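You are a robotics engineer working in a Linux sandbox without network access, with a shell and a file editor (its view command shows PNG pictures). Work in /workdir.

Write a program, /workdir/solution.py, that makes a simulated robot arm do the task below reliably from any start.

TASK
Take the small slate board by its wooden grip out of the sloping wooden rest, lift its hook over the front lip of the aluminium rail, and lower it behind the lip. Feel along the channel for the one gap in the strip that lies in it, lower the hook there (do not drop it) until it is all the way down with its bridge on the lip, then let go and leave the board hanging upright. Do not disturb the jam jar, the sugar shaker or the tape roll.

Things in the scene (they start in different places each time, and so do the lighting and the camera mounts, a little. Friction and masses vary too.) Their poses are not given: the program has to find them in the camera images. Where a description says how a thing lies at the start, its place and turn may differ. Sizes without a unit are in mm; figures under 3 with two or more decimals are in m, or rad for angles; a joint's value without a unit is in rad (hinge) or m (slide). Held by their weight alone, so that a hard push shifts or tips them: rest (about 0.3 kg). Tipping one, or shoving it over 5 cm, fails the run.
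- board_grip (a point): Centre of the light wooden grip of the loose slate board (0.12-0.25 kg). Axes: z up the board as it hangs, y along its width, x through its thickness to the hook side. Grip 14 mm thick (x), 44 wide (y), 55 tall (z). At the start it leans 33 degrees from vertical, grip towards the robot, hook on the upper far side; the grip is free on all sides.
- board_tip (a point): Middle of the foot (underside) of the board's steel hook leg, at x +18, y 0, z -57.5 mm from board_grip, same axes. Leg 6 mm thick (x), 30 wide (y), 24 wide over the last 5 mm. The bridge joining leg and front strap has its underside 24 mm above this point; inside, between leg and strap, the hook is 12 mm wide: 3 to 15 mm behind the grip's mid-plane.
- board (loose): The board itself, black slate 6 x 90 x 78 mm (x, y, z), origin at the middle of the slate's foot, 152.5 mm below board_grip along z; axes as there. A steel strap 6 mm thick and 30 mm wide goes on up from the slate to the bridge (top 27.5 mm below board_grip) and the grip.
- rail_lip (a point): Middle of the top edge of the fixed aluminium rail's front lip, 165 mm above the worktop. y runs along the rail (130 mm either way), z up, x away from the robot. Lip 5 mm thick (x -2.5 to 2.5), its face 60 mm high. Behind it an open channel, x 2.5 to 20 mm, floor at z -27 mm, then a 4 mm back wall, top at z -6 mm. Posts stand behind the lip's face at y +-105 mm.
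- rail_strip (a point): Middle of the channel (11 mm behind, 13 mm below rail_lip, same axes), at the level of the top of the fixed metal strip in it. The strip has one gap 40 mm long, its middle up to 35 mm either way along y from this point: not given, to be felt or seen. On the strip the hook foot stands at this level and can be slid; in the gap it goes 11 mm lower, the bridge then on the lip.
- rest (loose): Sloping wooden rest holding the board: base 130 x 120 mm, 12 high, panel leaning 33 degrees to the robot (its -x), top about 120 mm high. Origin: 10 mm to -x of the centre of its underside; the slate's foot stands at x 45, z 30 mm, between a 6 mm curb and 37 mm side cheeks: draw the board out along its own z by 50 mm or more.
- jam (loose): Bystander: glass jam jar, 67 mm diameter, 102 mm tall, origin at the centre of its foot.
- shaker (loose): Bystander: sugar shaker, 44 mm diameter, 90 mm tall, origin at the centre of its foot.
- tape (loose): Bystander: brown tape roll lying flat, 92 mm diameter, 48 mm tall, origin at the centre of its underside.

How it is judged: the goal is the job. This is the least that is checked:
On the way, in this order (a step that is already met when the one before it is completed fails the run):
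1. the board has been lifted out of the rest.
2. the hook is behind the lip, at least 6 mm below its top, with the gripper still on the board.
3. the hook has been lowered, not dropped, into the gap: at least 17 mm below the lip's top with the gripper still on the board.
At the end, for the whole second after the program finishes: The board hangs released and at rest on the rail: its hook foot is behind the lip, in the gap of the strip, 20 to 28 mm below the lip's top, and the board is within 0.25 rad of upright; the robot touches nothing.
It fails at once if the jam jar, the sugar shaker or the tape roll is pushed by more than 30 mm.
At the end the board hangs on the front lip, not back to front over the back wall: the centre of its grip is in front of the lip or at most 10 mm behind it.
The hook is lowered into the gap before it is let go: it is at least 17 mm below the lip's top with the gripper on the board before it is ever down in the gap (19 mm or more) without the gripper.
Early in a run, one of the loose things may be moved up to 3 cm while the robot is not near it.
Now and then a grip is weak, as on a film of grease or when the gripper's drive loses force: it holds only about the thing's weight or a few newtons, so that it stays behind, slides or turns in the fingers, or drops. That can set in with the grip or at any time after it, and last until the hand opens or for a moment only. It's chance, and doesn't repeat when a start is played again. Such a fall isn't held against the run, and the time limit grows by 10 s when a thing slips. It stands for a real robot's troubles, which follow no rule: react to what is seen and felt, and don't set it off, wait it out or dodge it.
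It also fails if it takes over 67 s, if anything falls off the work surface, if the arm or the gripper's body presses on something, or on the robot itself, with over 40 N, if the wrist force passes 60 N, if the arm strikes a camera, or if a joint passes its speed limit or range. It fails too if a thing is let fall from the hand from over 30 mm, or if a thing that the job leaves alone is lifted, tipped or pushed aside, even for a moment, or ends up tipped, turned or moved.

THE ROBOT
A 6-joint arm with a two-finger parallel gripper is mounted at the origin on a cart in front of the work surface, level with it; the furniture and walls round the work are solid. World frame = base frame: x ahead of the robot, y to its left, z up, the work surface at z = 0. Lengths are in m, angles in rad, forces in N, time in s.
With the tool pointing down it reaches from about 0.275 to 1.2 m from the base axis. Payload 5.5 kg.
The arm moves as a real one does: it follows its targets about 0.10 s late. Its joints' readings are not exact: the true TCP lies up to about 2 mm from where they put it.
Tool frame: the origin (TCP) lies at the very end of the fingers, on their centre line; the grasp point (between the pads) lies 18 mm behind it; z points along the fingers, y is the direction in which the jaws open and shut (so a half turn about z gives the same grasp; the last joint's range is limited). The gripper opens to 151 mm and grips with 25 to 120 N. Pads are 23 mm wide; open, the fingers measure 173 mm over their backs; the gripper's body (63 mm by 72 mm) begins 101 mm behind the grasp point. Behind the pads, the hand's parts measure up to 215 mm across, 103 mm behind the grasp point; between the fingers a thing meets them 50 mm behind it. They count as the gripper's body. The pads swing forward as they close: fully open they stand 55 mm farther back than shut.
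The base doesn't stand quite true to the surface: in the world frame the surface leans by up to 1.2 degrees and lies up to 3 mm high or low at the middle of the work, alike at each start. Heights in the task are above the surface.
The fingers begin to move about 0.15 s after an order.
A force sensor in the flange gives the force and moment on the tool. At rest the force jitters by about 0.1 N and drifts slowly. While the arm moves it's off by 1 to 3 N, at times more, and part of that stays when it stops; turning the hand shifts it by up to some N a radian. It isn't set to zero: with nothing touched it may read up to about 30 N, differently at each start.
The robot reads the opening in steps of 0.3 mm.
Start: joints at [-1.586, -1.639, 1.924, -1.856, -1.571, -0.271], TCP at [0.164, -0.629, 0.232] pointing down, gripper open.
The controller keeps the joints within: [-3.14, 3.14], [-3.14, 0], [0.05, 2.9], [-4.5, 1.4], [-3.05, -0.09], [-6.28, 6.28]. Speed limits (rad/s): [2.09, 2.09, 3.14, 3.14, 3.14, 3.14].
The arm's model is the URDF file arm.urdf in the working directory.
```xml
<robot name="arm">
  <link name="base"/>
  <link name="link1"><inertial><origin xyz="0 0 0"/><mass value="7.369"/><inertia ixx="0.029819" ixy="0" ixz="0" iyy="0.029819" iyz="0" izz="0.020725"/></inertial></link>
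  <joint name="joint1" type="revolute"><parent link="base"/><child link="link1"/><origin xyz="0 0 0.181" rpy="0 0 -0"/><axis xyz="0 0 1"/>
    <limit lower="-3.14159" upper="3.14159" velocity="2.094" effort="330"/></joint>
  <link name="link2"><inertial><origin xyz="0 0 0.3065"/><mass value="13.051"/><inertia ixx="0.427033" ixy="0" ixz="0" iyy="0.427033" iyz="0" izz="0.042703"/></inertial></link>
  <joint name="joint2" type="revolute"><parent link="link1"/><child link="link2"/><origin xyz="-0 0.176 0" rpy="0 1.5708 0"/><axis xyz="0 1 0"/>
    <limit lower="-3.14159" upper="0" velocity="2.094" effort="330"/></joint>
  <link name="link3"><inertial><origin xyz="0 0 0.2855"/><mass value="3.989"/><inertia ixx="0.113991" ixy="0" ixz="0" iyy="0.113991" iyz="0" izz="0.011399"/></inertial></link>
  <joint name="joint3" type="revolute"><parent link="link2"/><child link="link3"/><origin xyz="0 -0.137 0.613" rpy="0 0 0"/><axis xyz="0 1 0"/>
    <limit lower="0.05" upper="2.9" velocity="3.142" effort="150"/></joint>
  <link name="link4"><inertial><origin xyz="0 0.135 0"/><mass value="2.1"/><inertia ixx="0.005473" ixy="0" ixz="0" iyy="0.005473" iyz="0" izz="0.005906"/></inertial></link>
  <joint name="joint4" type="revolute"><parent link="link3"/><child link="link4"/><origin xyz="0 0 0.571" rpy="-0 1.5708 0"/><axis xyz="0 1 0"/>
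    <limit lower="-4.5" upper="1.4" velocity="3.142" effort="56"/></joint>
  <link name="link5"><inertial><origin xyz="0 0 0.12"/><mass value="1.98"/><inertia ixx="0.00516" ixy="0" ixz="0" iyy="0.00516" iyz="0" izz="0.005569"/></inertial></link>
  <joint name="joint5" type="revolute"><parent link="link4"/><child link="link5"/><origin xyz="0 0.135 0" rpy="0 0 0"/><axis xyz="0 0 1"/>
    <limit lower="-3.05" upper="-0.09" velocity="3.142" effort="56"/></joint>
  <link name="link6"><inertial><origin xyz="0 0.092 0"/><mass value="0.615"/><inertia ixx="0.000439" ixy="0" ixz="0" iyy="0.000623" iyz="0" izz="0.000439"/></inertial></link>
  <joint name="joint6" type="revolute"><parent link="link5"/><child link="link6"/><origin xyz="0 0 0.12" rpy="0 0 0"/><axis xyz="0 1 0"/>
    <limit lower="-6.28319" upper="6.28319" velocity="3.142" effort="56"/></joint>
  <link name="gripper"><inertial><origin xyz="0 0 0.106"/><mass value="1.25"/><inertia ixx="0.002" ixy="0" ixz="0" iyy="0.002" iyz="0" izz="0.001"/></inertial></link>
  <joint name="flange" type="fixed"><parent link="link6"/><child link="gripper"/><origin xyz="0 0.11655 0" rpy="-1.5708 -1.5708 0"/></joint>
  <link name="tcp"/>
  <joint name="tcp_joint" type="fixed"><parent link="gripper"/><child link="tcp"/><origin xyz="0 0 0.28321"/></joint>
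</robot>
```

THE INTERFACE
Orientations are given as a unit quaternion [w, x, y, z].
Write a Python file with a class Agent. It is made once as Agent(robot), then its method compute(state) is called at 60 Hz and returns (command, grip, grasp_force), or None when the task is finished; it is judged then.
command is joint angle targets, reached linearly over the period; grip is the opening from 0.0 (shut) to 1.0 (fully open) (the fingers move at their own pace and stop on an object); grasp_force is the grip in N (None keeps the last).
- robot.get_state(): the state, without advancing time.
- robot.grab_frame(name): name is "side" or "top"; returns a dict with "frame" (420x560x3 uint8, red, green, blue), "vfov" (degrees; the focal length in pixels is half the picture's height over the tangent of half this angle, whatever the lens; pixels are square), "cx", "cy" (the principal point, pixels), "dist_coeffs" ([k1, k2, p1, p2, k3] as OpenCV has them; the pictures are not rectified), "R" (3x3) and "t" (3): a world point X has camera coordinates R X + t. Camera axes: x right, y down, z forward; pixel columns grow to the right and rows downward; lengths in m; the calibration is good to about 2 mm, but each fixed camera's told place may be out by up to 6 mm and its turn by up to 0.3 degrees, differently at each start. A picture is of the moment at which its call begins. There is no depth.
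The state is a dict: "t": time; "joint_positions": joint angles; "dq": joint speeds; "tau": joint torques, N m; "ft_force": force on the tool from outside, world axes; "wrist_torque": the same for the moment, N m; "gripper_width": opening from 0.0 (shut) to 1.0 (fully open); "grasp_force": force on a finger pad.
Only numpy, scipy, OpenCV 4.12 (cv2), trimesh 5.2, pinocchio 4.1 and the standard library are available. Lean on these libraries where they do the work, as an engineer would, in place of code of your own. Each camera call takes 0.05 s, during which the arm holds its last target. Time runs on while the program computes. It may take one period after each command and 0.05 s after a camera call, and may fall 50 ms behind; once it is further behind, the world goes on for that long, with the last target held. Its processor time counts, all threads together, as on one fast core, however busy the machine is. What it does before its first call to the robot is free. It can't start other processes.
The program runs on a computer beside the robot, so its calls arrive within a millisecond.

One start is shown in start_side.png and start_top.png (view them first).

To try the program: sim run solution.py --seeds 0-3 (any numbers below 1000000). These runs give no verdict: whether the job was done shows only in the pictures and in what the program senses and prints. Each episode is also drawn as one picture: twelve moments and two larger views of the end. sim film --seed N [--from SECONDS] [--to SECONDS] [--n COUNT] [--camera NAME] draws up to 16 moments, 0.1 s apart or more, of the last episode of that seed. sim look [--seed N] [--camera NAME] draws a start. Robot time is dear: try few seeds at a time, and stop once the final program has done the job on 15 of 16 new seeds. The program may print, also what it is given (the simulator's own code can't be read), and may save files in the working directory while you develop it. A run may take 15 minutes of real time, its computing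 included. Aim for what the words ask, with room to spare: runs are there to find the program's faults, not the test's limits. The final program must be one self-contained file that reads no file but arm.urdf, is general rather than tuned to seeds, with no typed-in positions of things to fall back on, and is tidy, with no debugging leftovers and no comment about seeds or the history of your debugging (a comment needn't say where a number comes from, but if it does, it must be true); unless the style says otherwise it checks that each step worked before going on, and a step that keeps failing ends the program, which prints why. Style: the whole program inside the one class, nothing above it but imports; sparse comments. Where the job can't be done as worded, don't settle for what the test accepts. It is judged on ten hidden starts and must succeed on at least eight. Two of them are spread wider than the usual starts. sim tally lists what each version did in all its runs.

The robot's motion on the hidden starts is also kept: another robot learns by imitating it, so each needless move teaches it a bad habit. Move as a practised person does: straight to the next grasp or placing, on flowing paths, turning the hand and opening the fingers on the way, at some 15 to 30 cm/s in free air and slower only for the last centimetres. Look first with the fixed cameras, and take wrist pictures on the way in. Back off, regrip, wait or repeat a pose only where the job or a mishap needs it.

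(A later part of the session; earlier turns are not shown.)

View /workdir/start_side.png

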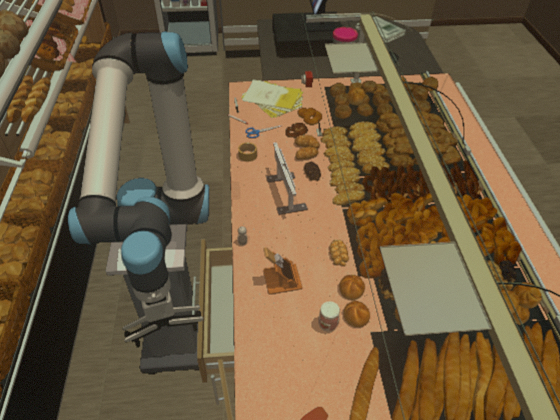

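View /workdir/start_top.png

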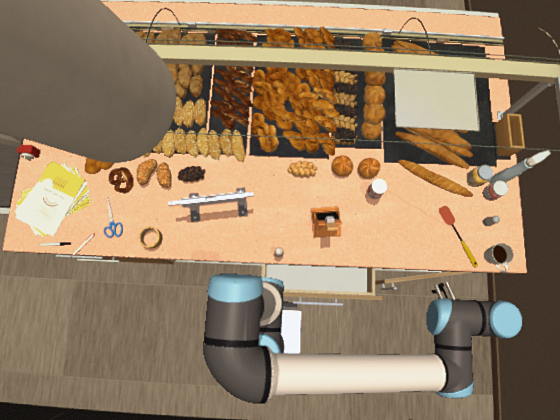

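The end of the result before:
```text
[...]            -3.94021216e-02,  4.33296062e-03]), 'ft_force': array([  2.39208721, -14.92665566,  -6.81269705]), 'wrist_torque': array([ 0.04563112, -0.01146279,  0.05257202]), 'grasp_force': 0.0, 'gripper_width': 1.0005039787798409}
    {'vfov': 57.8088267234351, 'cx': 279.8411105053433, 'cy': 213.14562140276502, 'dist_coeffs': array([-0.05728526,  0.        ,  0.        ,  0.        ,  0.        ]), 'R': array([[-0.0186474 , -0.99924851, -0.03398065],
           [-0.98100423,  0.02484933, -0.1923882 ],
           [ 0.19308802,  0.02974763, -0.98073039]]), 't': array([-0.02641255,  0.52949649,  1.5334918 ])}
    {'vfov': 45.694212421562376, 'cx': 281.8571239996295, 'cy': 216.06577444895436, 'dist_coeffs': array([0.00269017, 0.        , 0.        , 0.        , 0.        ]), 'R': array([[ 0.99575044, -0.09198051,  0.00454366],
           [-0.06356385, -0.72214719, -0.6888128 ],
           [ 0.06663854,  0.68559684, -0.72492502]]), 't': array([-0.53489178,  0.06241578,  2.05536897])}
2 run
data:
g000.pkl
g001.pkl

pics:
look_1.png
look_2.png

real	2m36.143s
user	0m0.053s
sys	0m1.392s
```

```bash
cd /workdir; mv data/g001.pkl data/s0.pkl; mv data/g000.pkl data/s1.pkl; cat > grab.py <<'E'
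import pickle, time, numpy as np, os
class Agent:
    def __init__(s, robot):
        s.r=robot
    def compute(s, st):
        d={'state':st,'frames':[]}
        for k in range(2):
            d['frames'].append({n:s.r.grab_frame(n) for n in('top','side')})
        i='%08x'%(int(abs(st['ft_force'][0])*1e7))
        pickle.dump(d,open(f'/workdir/data/g{i}.pkl','wb'))
        print(i)
        return None
E
time sim run grab.py --seeds 2-13 | tee /tmp/o.txt; ls data pics
```

```text
seed 2: ran (2.2 s, 0.7 s of it while the program computed)
  peaks (forces smoothed over 0.04 s; joint_speed as a share of its limit): {'wrist_N': 0.03, 'joint_speed': 0.0}
  printed:
    005c7e3d
seed 3: ran (1.77 s, 0.27 s of it while the program computed)
  peaks (forces smoothed over 0.04 s; joint_speed as a share of its limit): {'wrist_N': 0.03, 'joint_speed': 0.0}
  printed:
    046aec78
seed 4: ran (1.67 s, 0.17 s of it while the program computed)
  peaks (forces smoothed over 0.04 s; joint_speed as a share of its limit): {'wrist_N': 0.03, 'joint_speed': 0.0}
  printed:
    0af47126
seed 5: ran (2.01 s, 0.51 s of it while the program computed)
  peaks (forces smoothed over 0.04 s; joint_speed as a share of its limit): {'wrist_N': 0.03, 'joint_speed': 0.0}
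  printed:
    0230ade7
seed 6: ran (1.5 s)
  peaks (forces smoothed over 0.04 s; joint_speed as a share of its limit): {'wrist_N': 0.03, 'joint_speed': 0.0}
  printed:
    04f23bce
seed 7: ran (1.5 s)
  peaks (forces smoothed over 0.04 s; joint_speed as a share of its limit): {'wrist_N': 0.03, 'joint_speed': 0.0}
  printed:
    029e1578
seed 8: ran (1.5 s)
  peaks (forces smoothed over 0.04 s; joint_speed as a share of its limit): {'wrist_N': 0.03, 'joint_speed': 0.0}
  printed:
    002bdbbc
seed 9: ran (1.5 s)
  peaks (forces smoothed over 0.04 s; joint_speed as a share of its limit): {'wrist_N': 0.03, 'joint_speed': 0.0}
  printed:
    04e5fb33
seed 10: ran (1.79 s, 0.29 s of it while the program computed)
  peaks (forces smoothed over 0.04 s; joint_speed as a share of its limit): {'wrist_N': 0.03, 'joint_speed': 0.0}
  printed:
    031d1576
seed 11: ran (1.5 s)
  peaks (forces smoothed over 0.04 s; joint_speed as a share of its limit): {'wrist_N': 0.03, 'joint_speed': 0.0}
  printed:
    075326bd
seed 12: ran (1.5 s)
  peaks (forces smoothed over 0.04 s; joint_speed as a share of its limit): {'wrist_N': 0.03, 'joint_speed': 0.0}
  printed:
    03c021c2
seed 13: ran (1.5 s)
  peaks (forces smoothed over 0.04 s; joint_speed as a share of its limit): {'wrist_N': 0.03, 'joint_speed': 0.0}
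  printed:
    0249b589
12 run
data:
g002bdbbc.pkl
g005c7e3d.pkl
g0230ade7.pkl
g0249b589.pkl
g029e1578.pkl
g031d1576.pkl
g03c021c2.pkl
g046aec78.pkl
g04e5fb33.pkl
g04f23bce.pkl
g075326bd.pkl
g0af47126.pkl
s0.pkl
s1.pkl

pics:
look_1.png
look_2.png

real	4m19.066s
user	0m0.112s
sys	0m0.106s
```

```bash
cd /workdir; python - <<'E'
import re,os
t=open('/tmp/o.txt').read()
for s,h in re.findall(r'seed (\d+):.*?printed:\s+(\w+)',t,re.S): os.rename(f'data/g{h}.pkl',f'data/s{s}.pkl')
E
cat > util.py <<'E'
import pickle,numpy as np,cv2
def load(s): return pickle.load(open(f'/workdir/data/s{s}.pkl','rb'))
def K(c):
    f=210/np.tan(np.radians(c['vfov'])/2); return np.array([[f,0,c['cx']],[0,f,c['cy']],[0,0,1]])
def proj(c,P):
    P=np.asarray(P,float); sh=P.shape[:-1]
    X=P.reshape(-1,3)@c['R'].T+c['t']; x=X[:,:2]/X[:,2:]; r2=(x*x).sum(1,keepdims=True)
    x=x*(1+c['dist_coeffs'][0]*r2); k=K(c)
    return (x*k[0,0]+k[:2,2]).reshape(*sh,2)
def ortho(c,z,x0=0.3,x1=0.95,y0=-0.6,y1=0.6,res=0.002,img=None):
    xs=np.arange(x1,x0,-res); ys=np.arange(y1,y0,-res)
    X,Y=np.meshgrid(xs,ys,indexing='ij'); uv=proj(c,np.stack([X,Y,0*X+z],-1)).astype('f4')
    return cv2.remap(c['frame'] if img is None else img,uv[...,0],uv[...,1],cv2.INTER_CUBIC)
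E
python - <<'E'
from util import *
for n in('top','side'):
    ims=[]
    for s in range(14):
        c=load(s)['frames'][0][n]
        if s<4: print(n,-c['R'].T@c['t'])
        o=ortho(c,0).copy(); cv2.putText(o,str(s),(5,25),0,1,(0,255,0),2); ims.append(o)
    ims.append(ims[0]*0)
    cv2.imwrite(f'/tmp/{n}.png',np.vstack([np.hstack(ims[i:i+3]) for i in range(0,15,3)])[...,::-1])
E
```

View /tmp/top.png

View /tmp/side.png

```text
top [ 0.22301029 -0.07451181  1.60948069]
top [ 0.22284688 -0.08516807  1.60491337]
top [ 0.20873534 -0.09291074  1.63353875]
top [ 0.22405212 -0.09329906  1.62865643]
side [ 0.38234833 -1.41809525  1.51193932]
side [ 0.39961933 -1.41328071  1.53541154]
side [ 0.40476373 -1.4182962   1.53052861]
side [ 0.38176258 -1.42072663  1.52689945]
```

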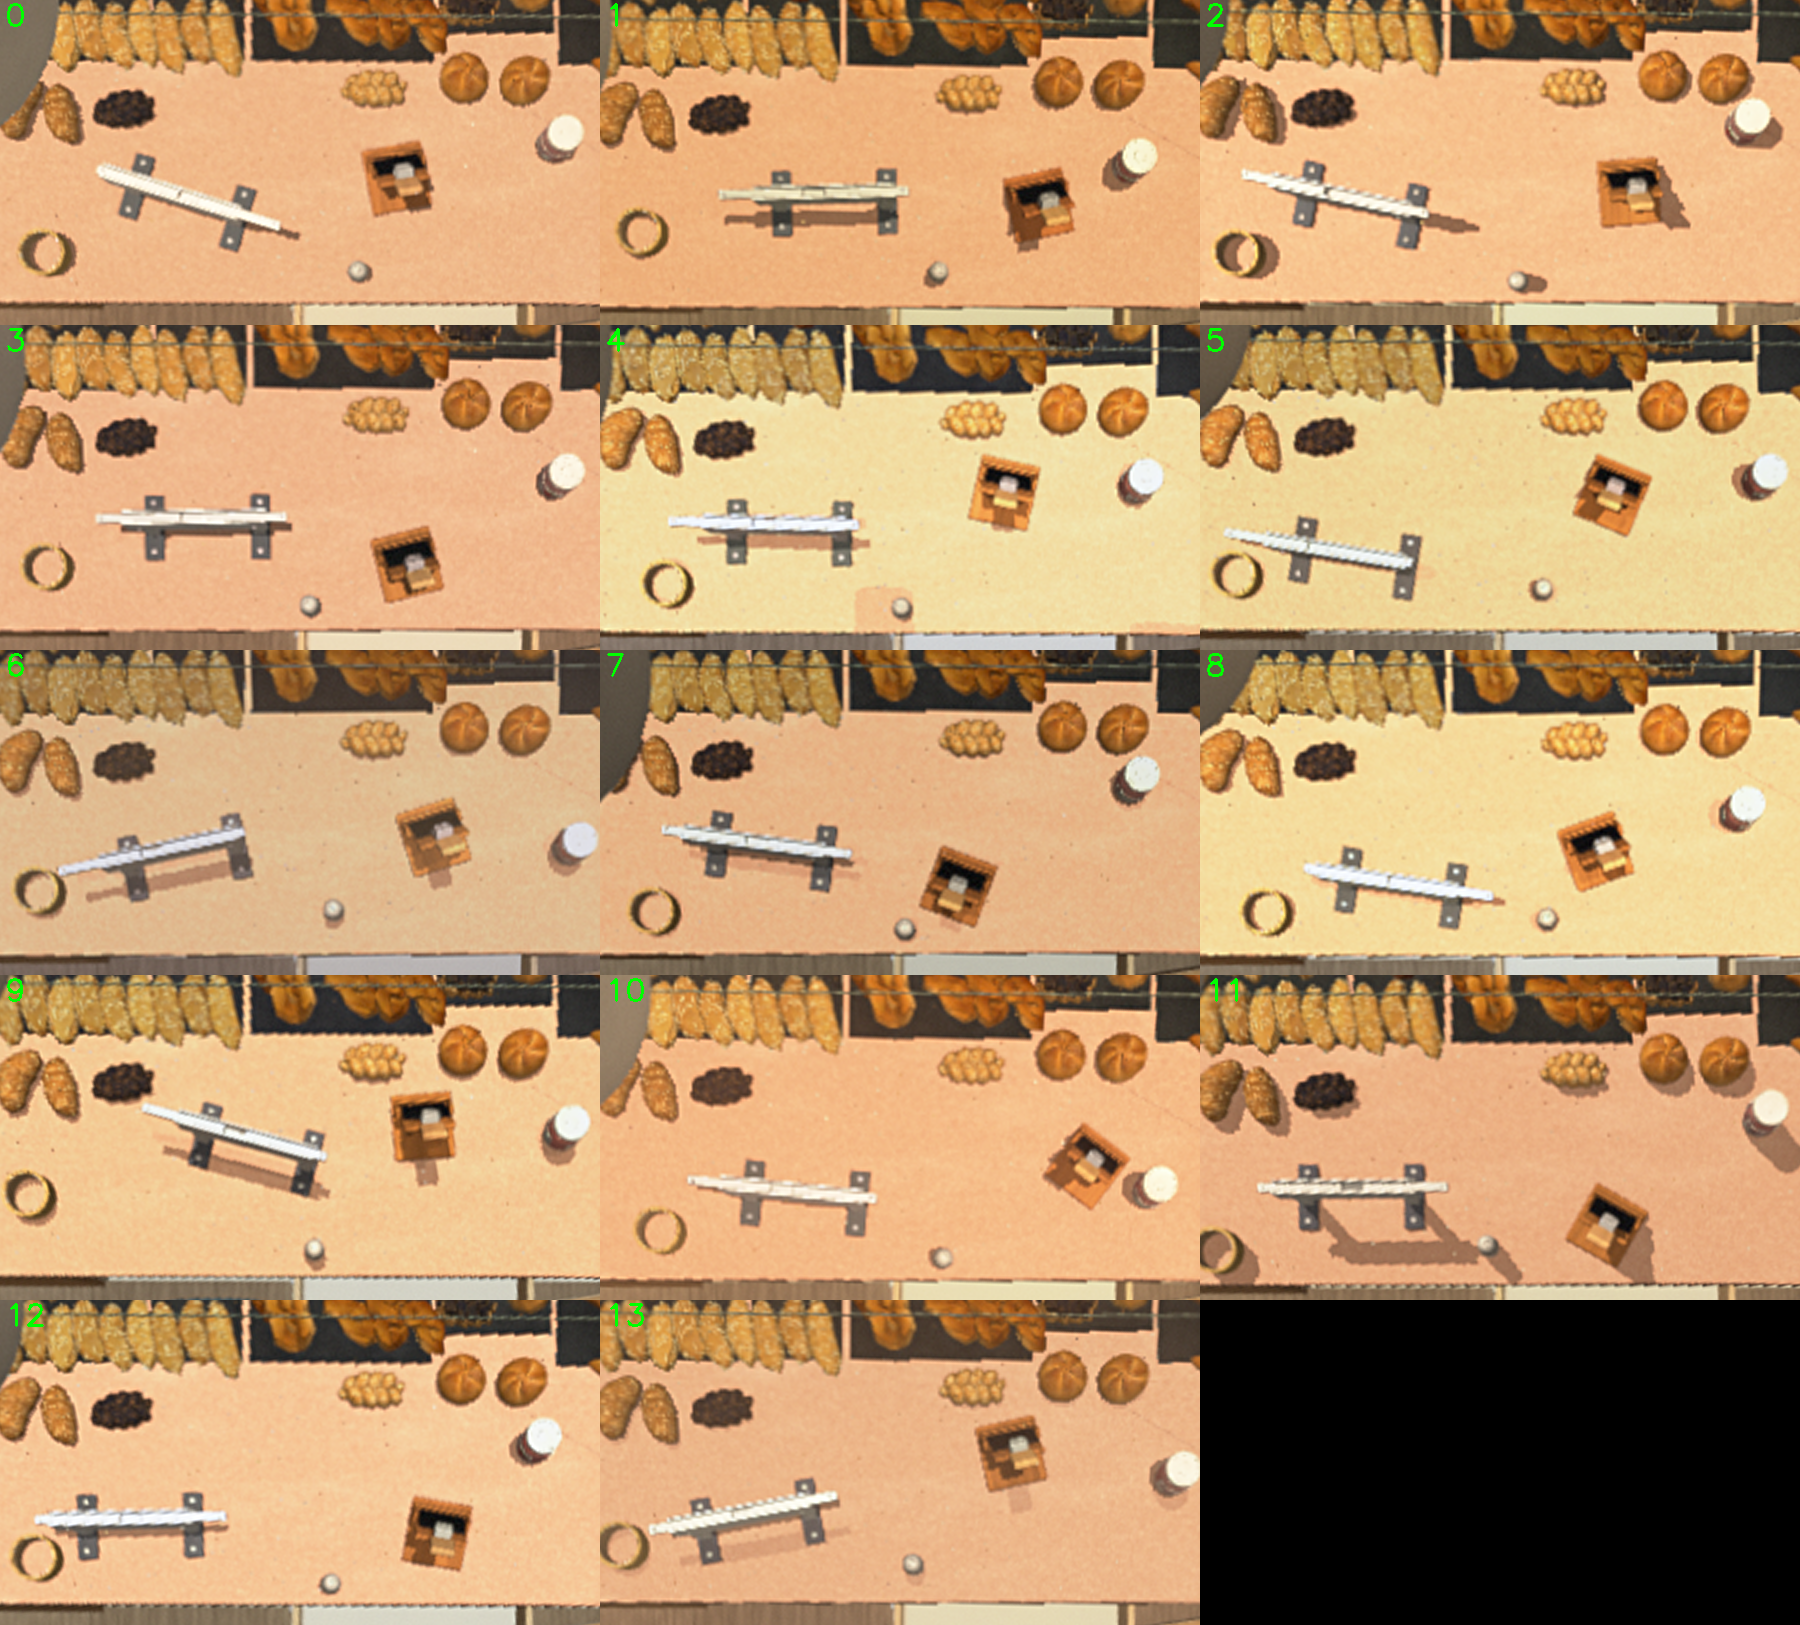

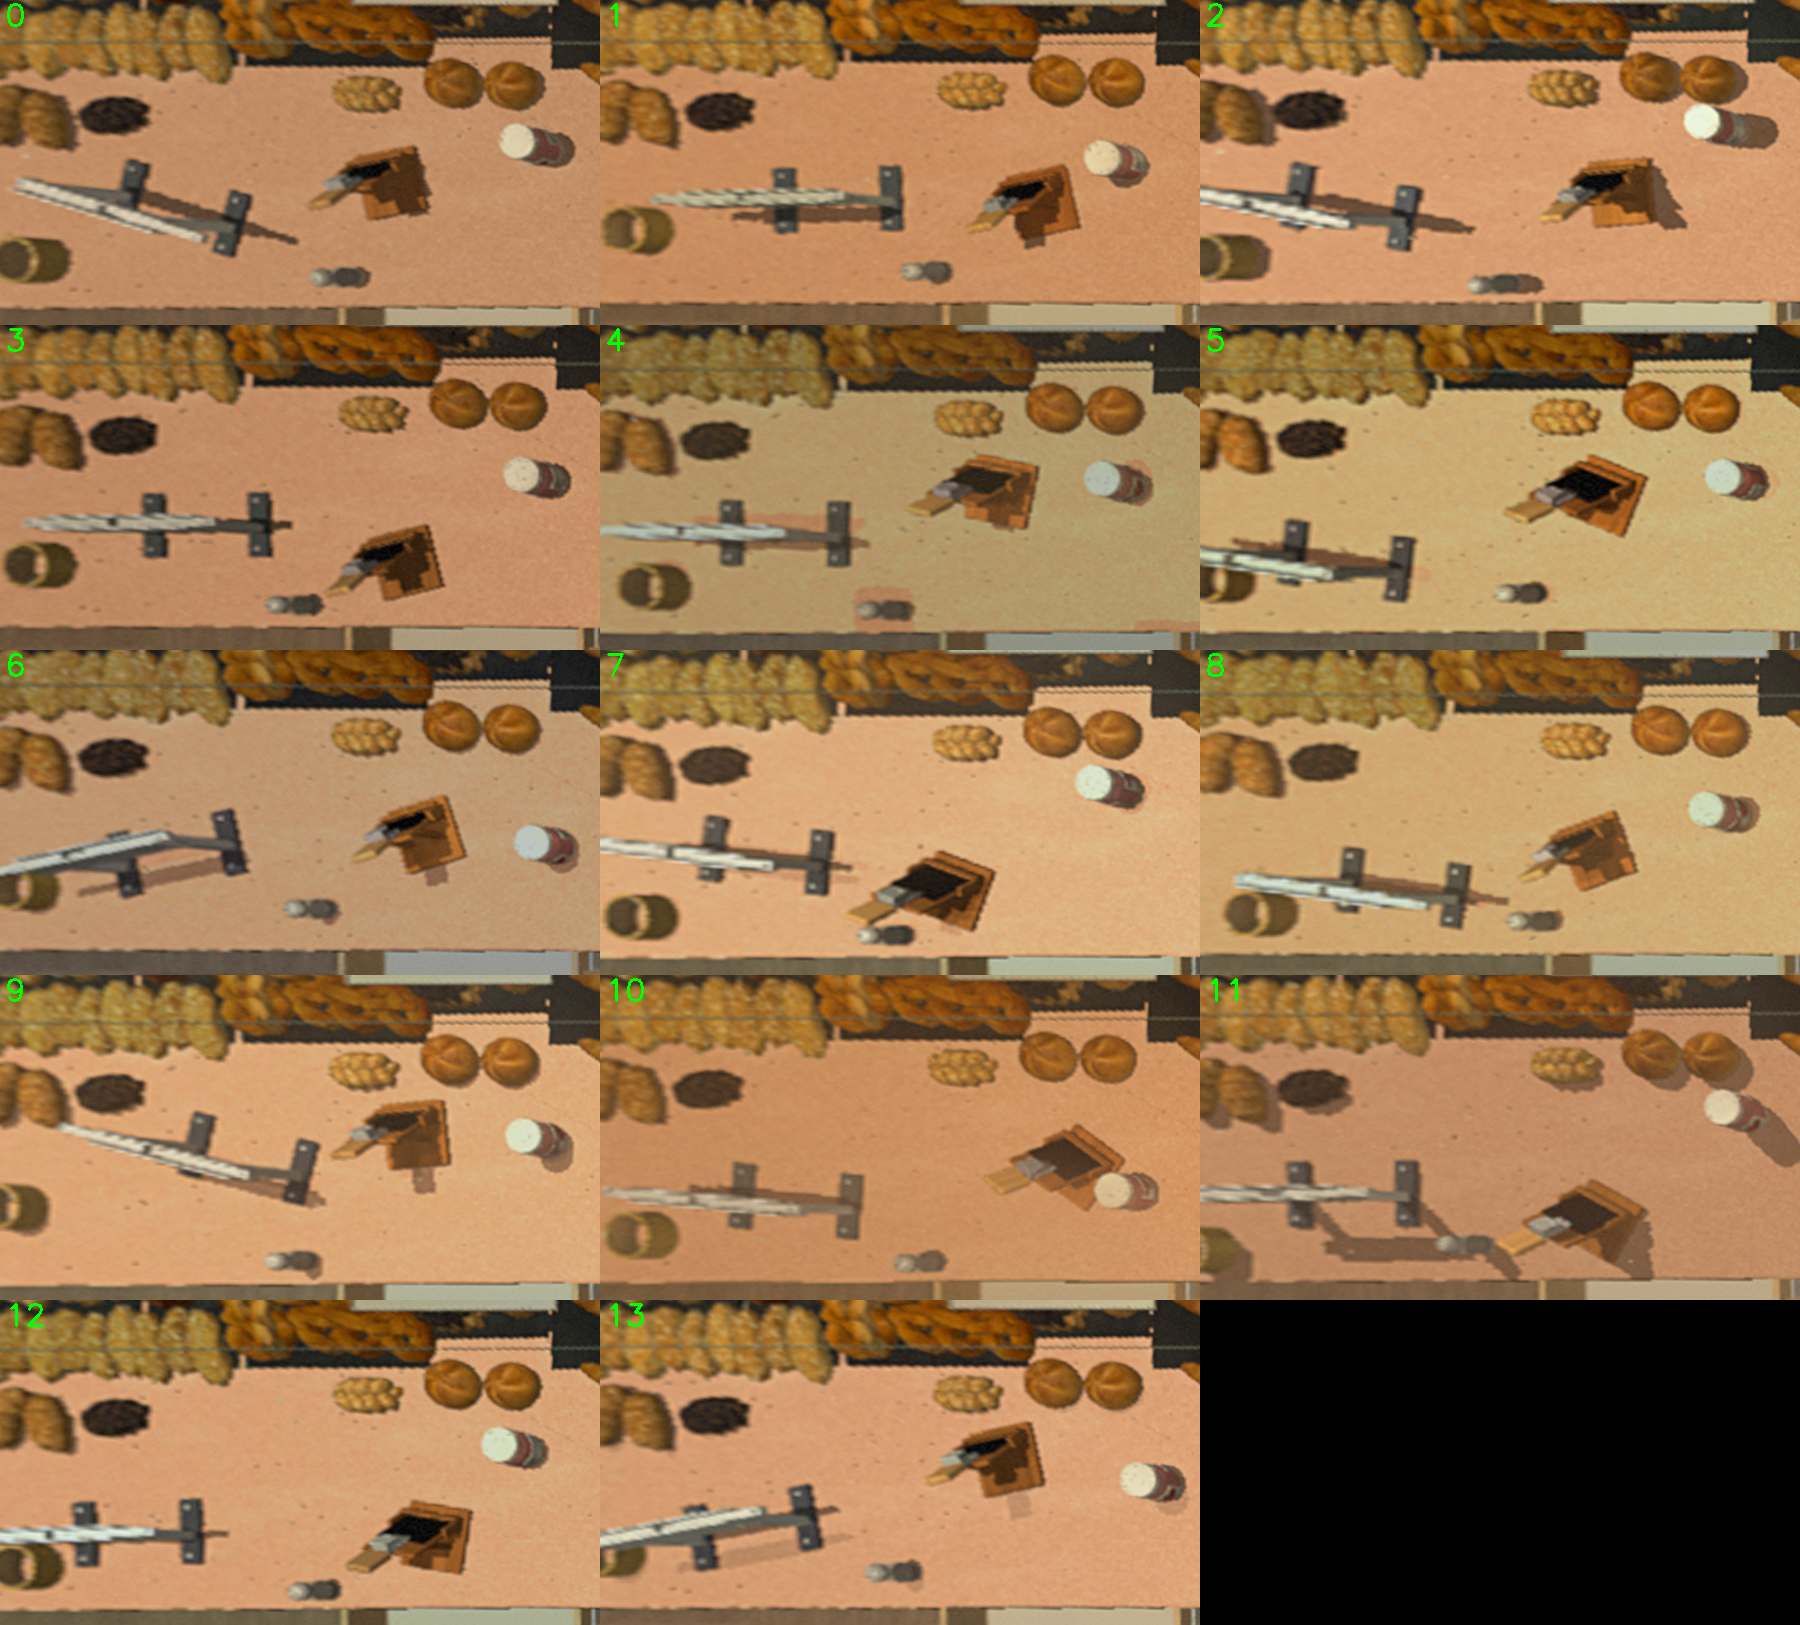

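```bash
cd /workdir; cat > /tmp/z.py <<'E'
import sys; sys.path.insert(0,'/workdir')
from util import *
# rough centres from ortho picture (px in tile)
rest={0:(397,180),1:(440,205),4:(405,168),5:(412,170),7:(358,236),10:(487,192),8:(397,203),11:(407,250)}
rows=[]
for n in('top','side'):
  ims=[]
  for s,(u,v) in rest.items():
    d=load(s); c=d['frames'][0][n]; im=(c['frame'].astype('f4')+d['frames'][1][n]['frame'])/2
    p=proj(c,[0.95-v*.002,0.6-u*.002,0.07]).astype(int)
    o=im[p[1]-28:p[1]+28,p[0]-28:p[0]+28]
    o=np.clip(o*(1.0 if n=='top' else 1.25),0,255).astype('u1')
    ims.append(cv2.resize(o,None,fx=8,fy=8,interpolation=cv2.INTER_CUBIC))
  rows+=[np.hstack(ims[:4]),np.hstack(ims[4:])]
cv2.imwrite('/tmp/A.png',np.vstack(rows)[...,::-1])
rail={0:(188,202),1:(234,202),6:(184,202),9:(258,174),11:(162,222),13:(157,222)}
a=[];b=[]
for s,(u,v) in rail.items():
    d=load(s)
    for n in('top','side'):
        c=d['frames'][0][n]; im=(c['frame'].astype('f4')+d['frames'][1][n]['frame'])/2
        p=proj(c,[0.95-v*.002,0.6-u*.002,0.1]).astype(int)
        if n=='top': a.append(cv2.resize(im[p[1]-25:p[1]+25,p[0]-56:p[0]+56].astype('u1'),None,fx=8,fy=8,interpolation=cv2.INTER_CUBIC))
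        else: b.append(cv2.resize(np.clip(1.2*im[p[1]-48:p[1]+48,p[0]-19:p[0]+19],0,255).astype('u1'),None,fx=8,fy=8,interpolation=cv2.INTER_CUBIC))
A=np.vstack([np.hstack(a[i:i+2]) for i in (0,2,4)]);B=np.hstack(b)[:,:A.shape[1]]
cv2.imwrite('/tmp/B.png',np.vstack([A,B])[...,::-1])
d=load(0)
for n in('top','side'): print((d['frames'][0][n]['frame'].astype(float)-d['frames'][1][n]['frame']).std()/1.414)
E
python /tmp/z.py
```

View /tmp/A.png

View /tmp/B.png

```text
1.310962246665347
2.1421037006868073
```

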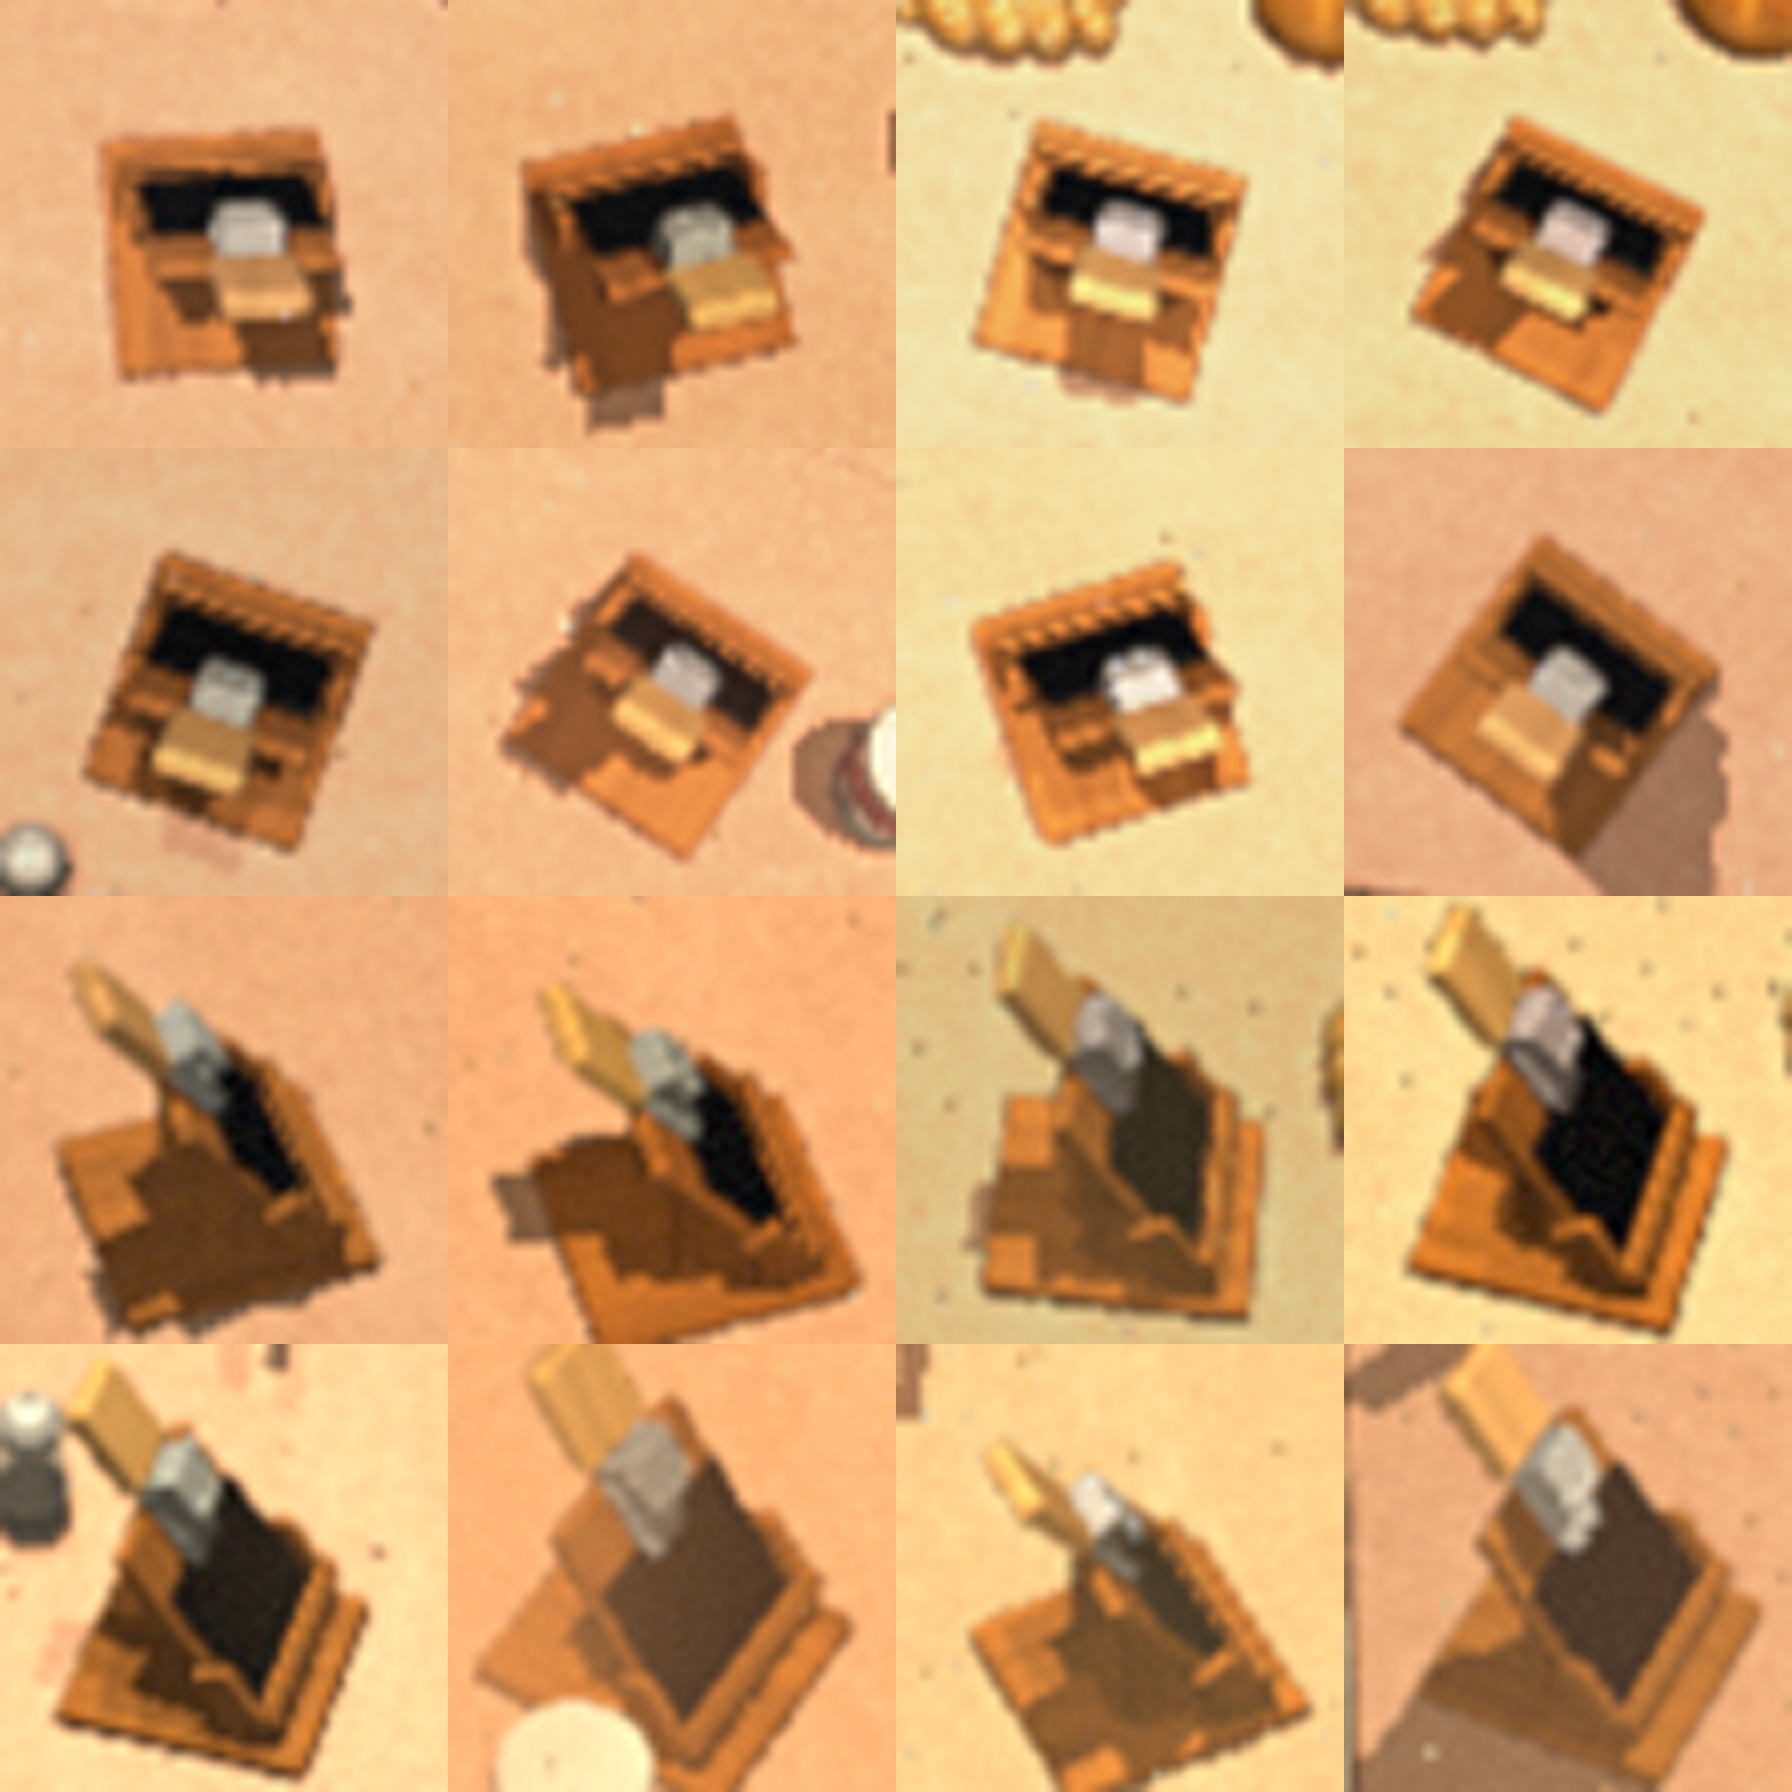

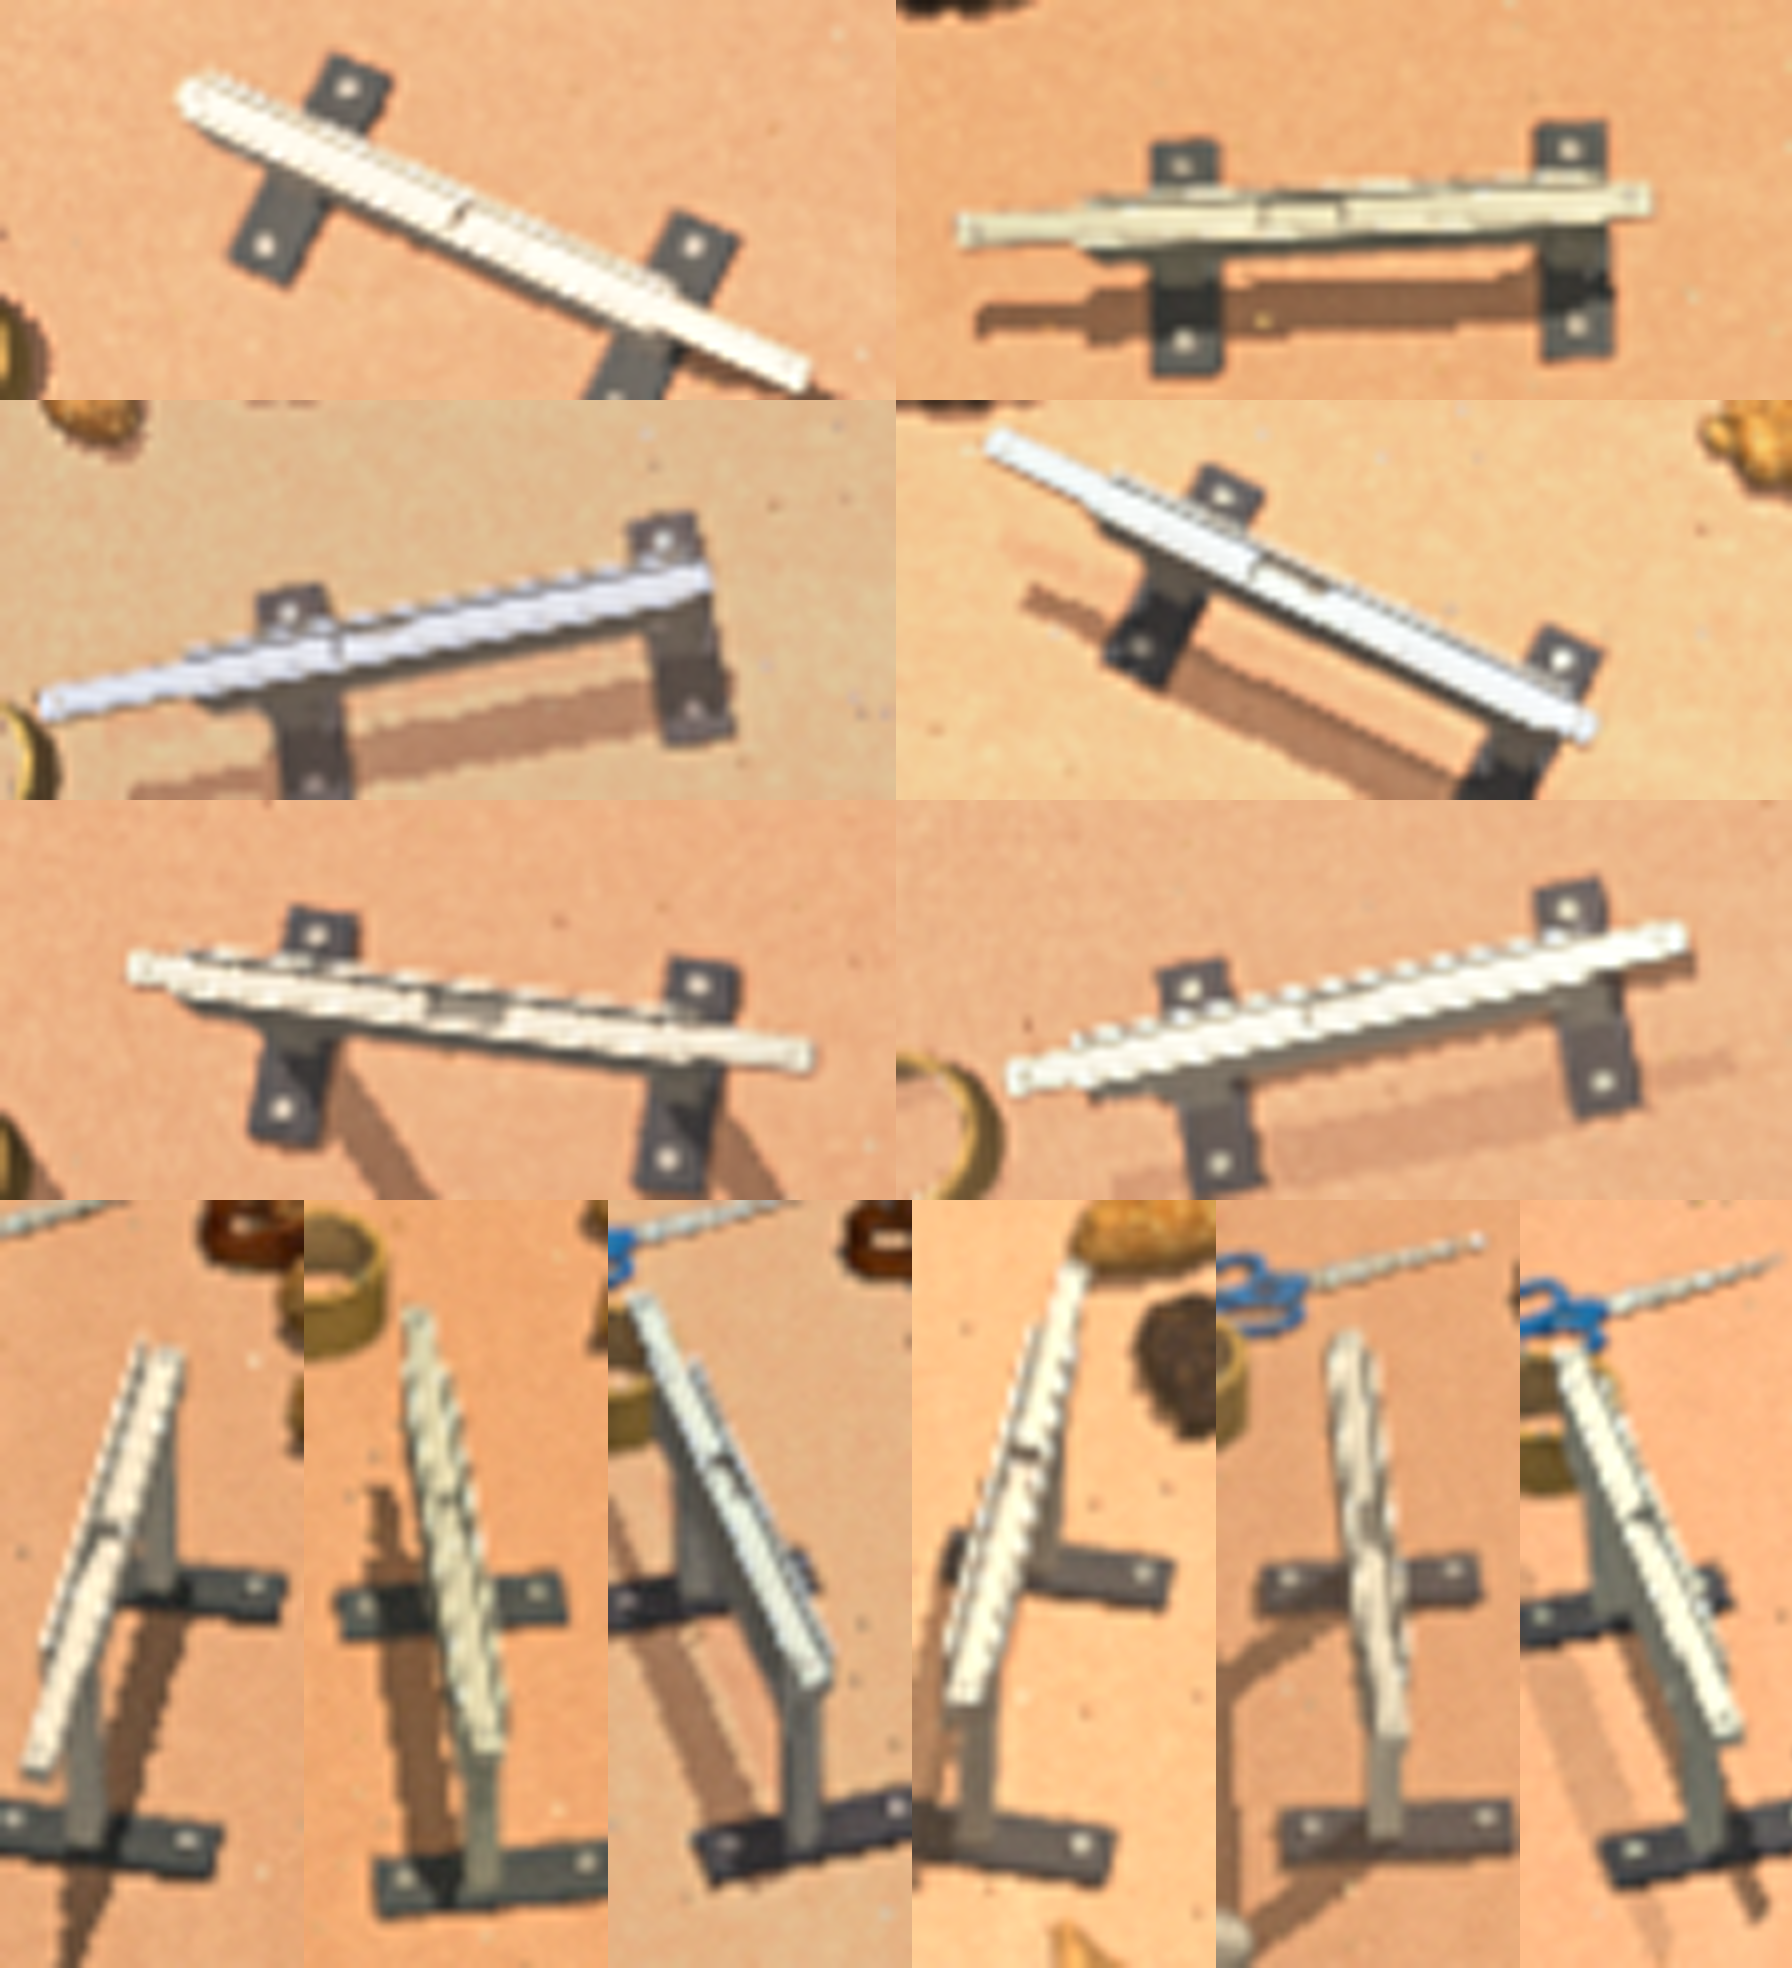

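```bash
cd /workdir; cat > camerr.py <<'E'
# development only: per-start camera error from the fixed scenery
from util import *
from scipy.spatial.transform import Rotation as Rot
from scipy.optimize import least_squares
import sys
S=range(14)
out={}
for n,pts in dict(top=[(.76,-.15,.015),(.79,-.33,.03),(.79,-.45,.03),(.73,.35,.015),(.72,.48,.02),(.87,.3,.03),(.87,0,.04),(.48,.62,0),(.6,.85,0),(.5,-.75,0),(.7,-.7,.03),(1.0,-.3,.04),(1.1,0,.04),(.33,-.35,0)],
   side=[(.76,-.15,.015),(.79,-.33,.03),(.79,-.45,.03),(.73,.35,.015),(.72,.55,.02),(.87,.3,.03),(.87,0,.04),(.55,.9,0),(.87,.6,0.03),(.85,-.62,.03),(1.0,-.1,.04),(.33,-.1,0)]).items():
    D=[]
    for s in S:
        d=load(s);c=d['frames'][0][n]; im=(c['frame'].astype('f4')+d['frames'][1][n]['frame'])/2
        row=[]
        for p in pts:
            o=ortho(c,p[2],p[0]-.06,p[0]+.0601,p[1]-.07,p[1]+.0701,.002,im)[...,2]
            o=np.log(o.clip(0)+25); row.append(cv2.GaussianBlur(o,(0,0),1.2)-cv2.GaussianBlur(o,(0,0),6))
        D.append(row)
    sh=np.zeros((len(D),len(pts),2))
    for j in range(len(pts)):
        ref=D[3][j]
        for i in range(len(D)):
            r=cv2.matchTemplate(D[i][j],ref[10:-10,10:-10],cv2.TM_CCOEFF_NORMED)
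            r=cv2.resize(r,None,fx=9,fy=9,interpolation=cv2.INTER_CUBIC); _,m,_,l=cv2.minMaxLoc(r)
            sh[i,j]=-((np.array(l[::-1])-4)/9-10)*2
    sh-=np.median(sh-np.median(sh,1,keepdims=True),0); 
    sh-=np.median(sh,1).mean(0)
    P=np.array(pts)
    for i,s in enumerate(S):
        c=load(s)['frames'][0][n]; obs=proj(c,P+np.c_[sh[i]/1000,0*P[:,0]])
        def cam(x):
            R=Rot.from_rotvec(x[:3]*.003).as_matrix()@c['R']; C=-c['R'].T@c['t']+x[3:]*.003
            return dict(c,R=R,t=-R@C)
        r=least_squares(lambda x:np.r_[(proj(cam(x),P)-obs).ravel()/.2,x],np.zeros(6),loss='soft_l1')
        k=cam(r.x); out[s,n]=(k['R'],k['t'])
        print(n,s,np.median(sh[i],0).round(1),r.x.round(1),np.median(abs(r.fun[:-6])*.2).round(2))
    print(np.median(sh,1).std(0))
pickle.dump(out,open('camerr.pkl','wb'))
E
python camerr.py
```

```text
top 0 [ 3.3 -2.3] [ 0.2  0.3  0.8 -0.8  0.   0. ] 0.08
top 1 [-5.5  7.7] [-1.  -1.6 -0.6  0.1  0.4  0.6] 0.11
top 2 [6.6 1.6] [ 0.7 -0.3 -0.1 -0.5  0.  -1. ] 0.12
top 3 [-0.9 -6.2] [-0.3  0.6 -1.5 -0.   1.4 -0.4] 0.1
top 4 [-9.2 -0.6] [-1.3 -0.4  0.9 -0.   0.5  1.5] 0.08
top 5 [-2.8 -2.7] [-0.4  0.2  0.6 -0.2  0.1  1.2] 0.09
top 6 [ 1.5 -1.9] [ 0.2  0.7 -1.6  0.2 -0.1 -0.9] 0.04
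top 7 [4. 1.] [ 0.5 -0.5 -1.6 -0.1  0.7 -0.4] 0.11
top 8 [-1.  -3.2] [-0.2  0.5  0.2  0.1  0.2 -0.4] 0.08
top 9 [7.2 0.8] [ 0.8  0.2  0.3 -1.1 -0.4  0.4] 0.08
top 10 [-1.  3.] [-0.1 -0.3  0.5 -0.1 -0.6  0.6] 0.13
top 11 [-9.4 -1.3] [-1.5  0.1 -0.8  0.6  0.1 -0.1] 0.08
top 12 [1. 3.] [ 0.3 -0.4  0.7 -0.  -0.3  0.3] 0.06
top 13 [6.2 1.1] [ 0.9  0.2 -0.1 -0.2 -0.7 -0.4] 0.1
[5.2039808  3.26572414]
side 0 [-3.2  2. ] [ 0.5 -0.2  0.2  0.8  0.1  0.8] 0.14
side 1 [ 2.6 -8.7] [ 0.2  0.2  1.  -0.8  2.   1.2] 0.09
side 2 [6.9 7. ] [-0.6  1.5  0.6  0.2 -4.4 -0.4] 0.32
side 3 [  5.4 -12.2] [-1.   0.8 -0.2 -0.6  0.6  0.4] 0.1
side 4 [-3.4 -1.4] [ 0.6 -0.8  0.1 -0.2  2.2 -0.1] 0.08
side 5 [-1.4  3.5] [ 0.2  0.  -0.6  0.7  0.2 -0.5] 0.16
side 6 [11.8  3.2] [ 0.2  1.7 -0.2 -0.1 -1.1  0.1] 0.1
side 7 [-2.6  2.5] [ 0.2 -0.1 -1.7  0.9  0.4 -0.1] 0.13
side 8 [  1.8 -15. ] [-0.3 -0.2  0.8 -1.   3.8  0.1] 0.18
side 9 [-7.5  5.5] [ 0.2 -0.6 -0.7  1.4 -1.4  0.5] 0.14
side 10 [-1.2  7.8] [-0.8  0.3  0.9  0.4 -4.8 -0.2] 0.23
side 11 [2.7 5.4] [ 0.   0.3 -1.9  0.1 -0.5 -0.4] 0.14
side 12 [-7.8 -0.1] [ 0.2 -1.1 -0.6  0.4  1.   0.1] 0.16
side 13 [-4.   0.5] [ 0.8 -0.1  0.1  1.5  1.4  0.8] 0.11
[5.33644775 6.83267337]
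```

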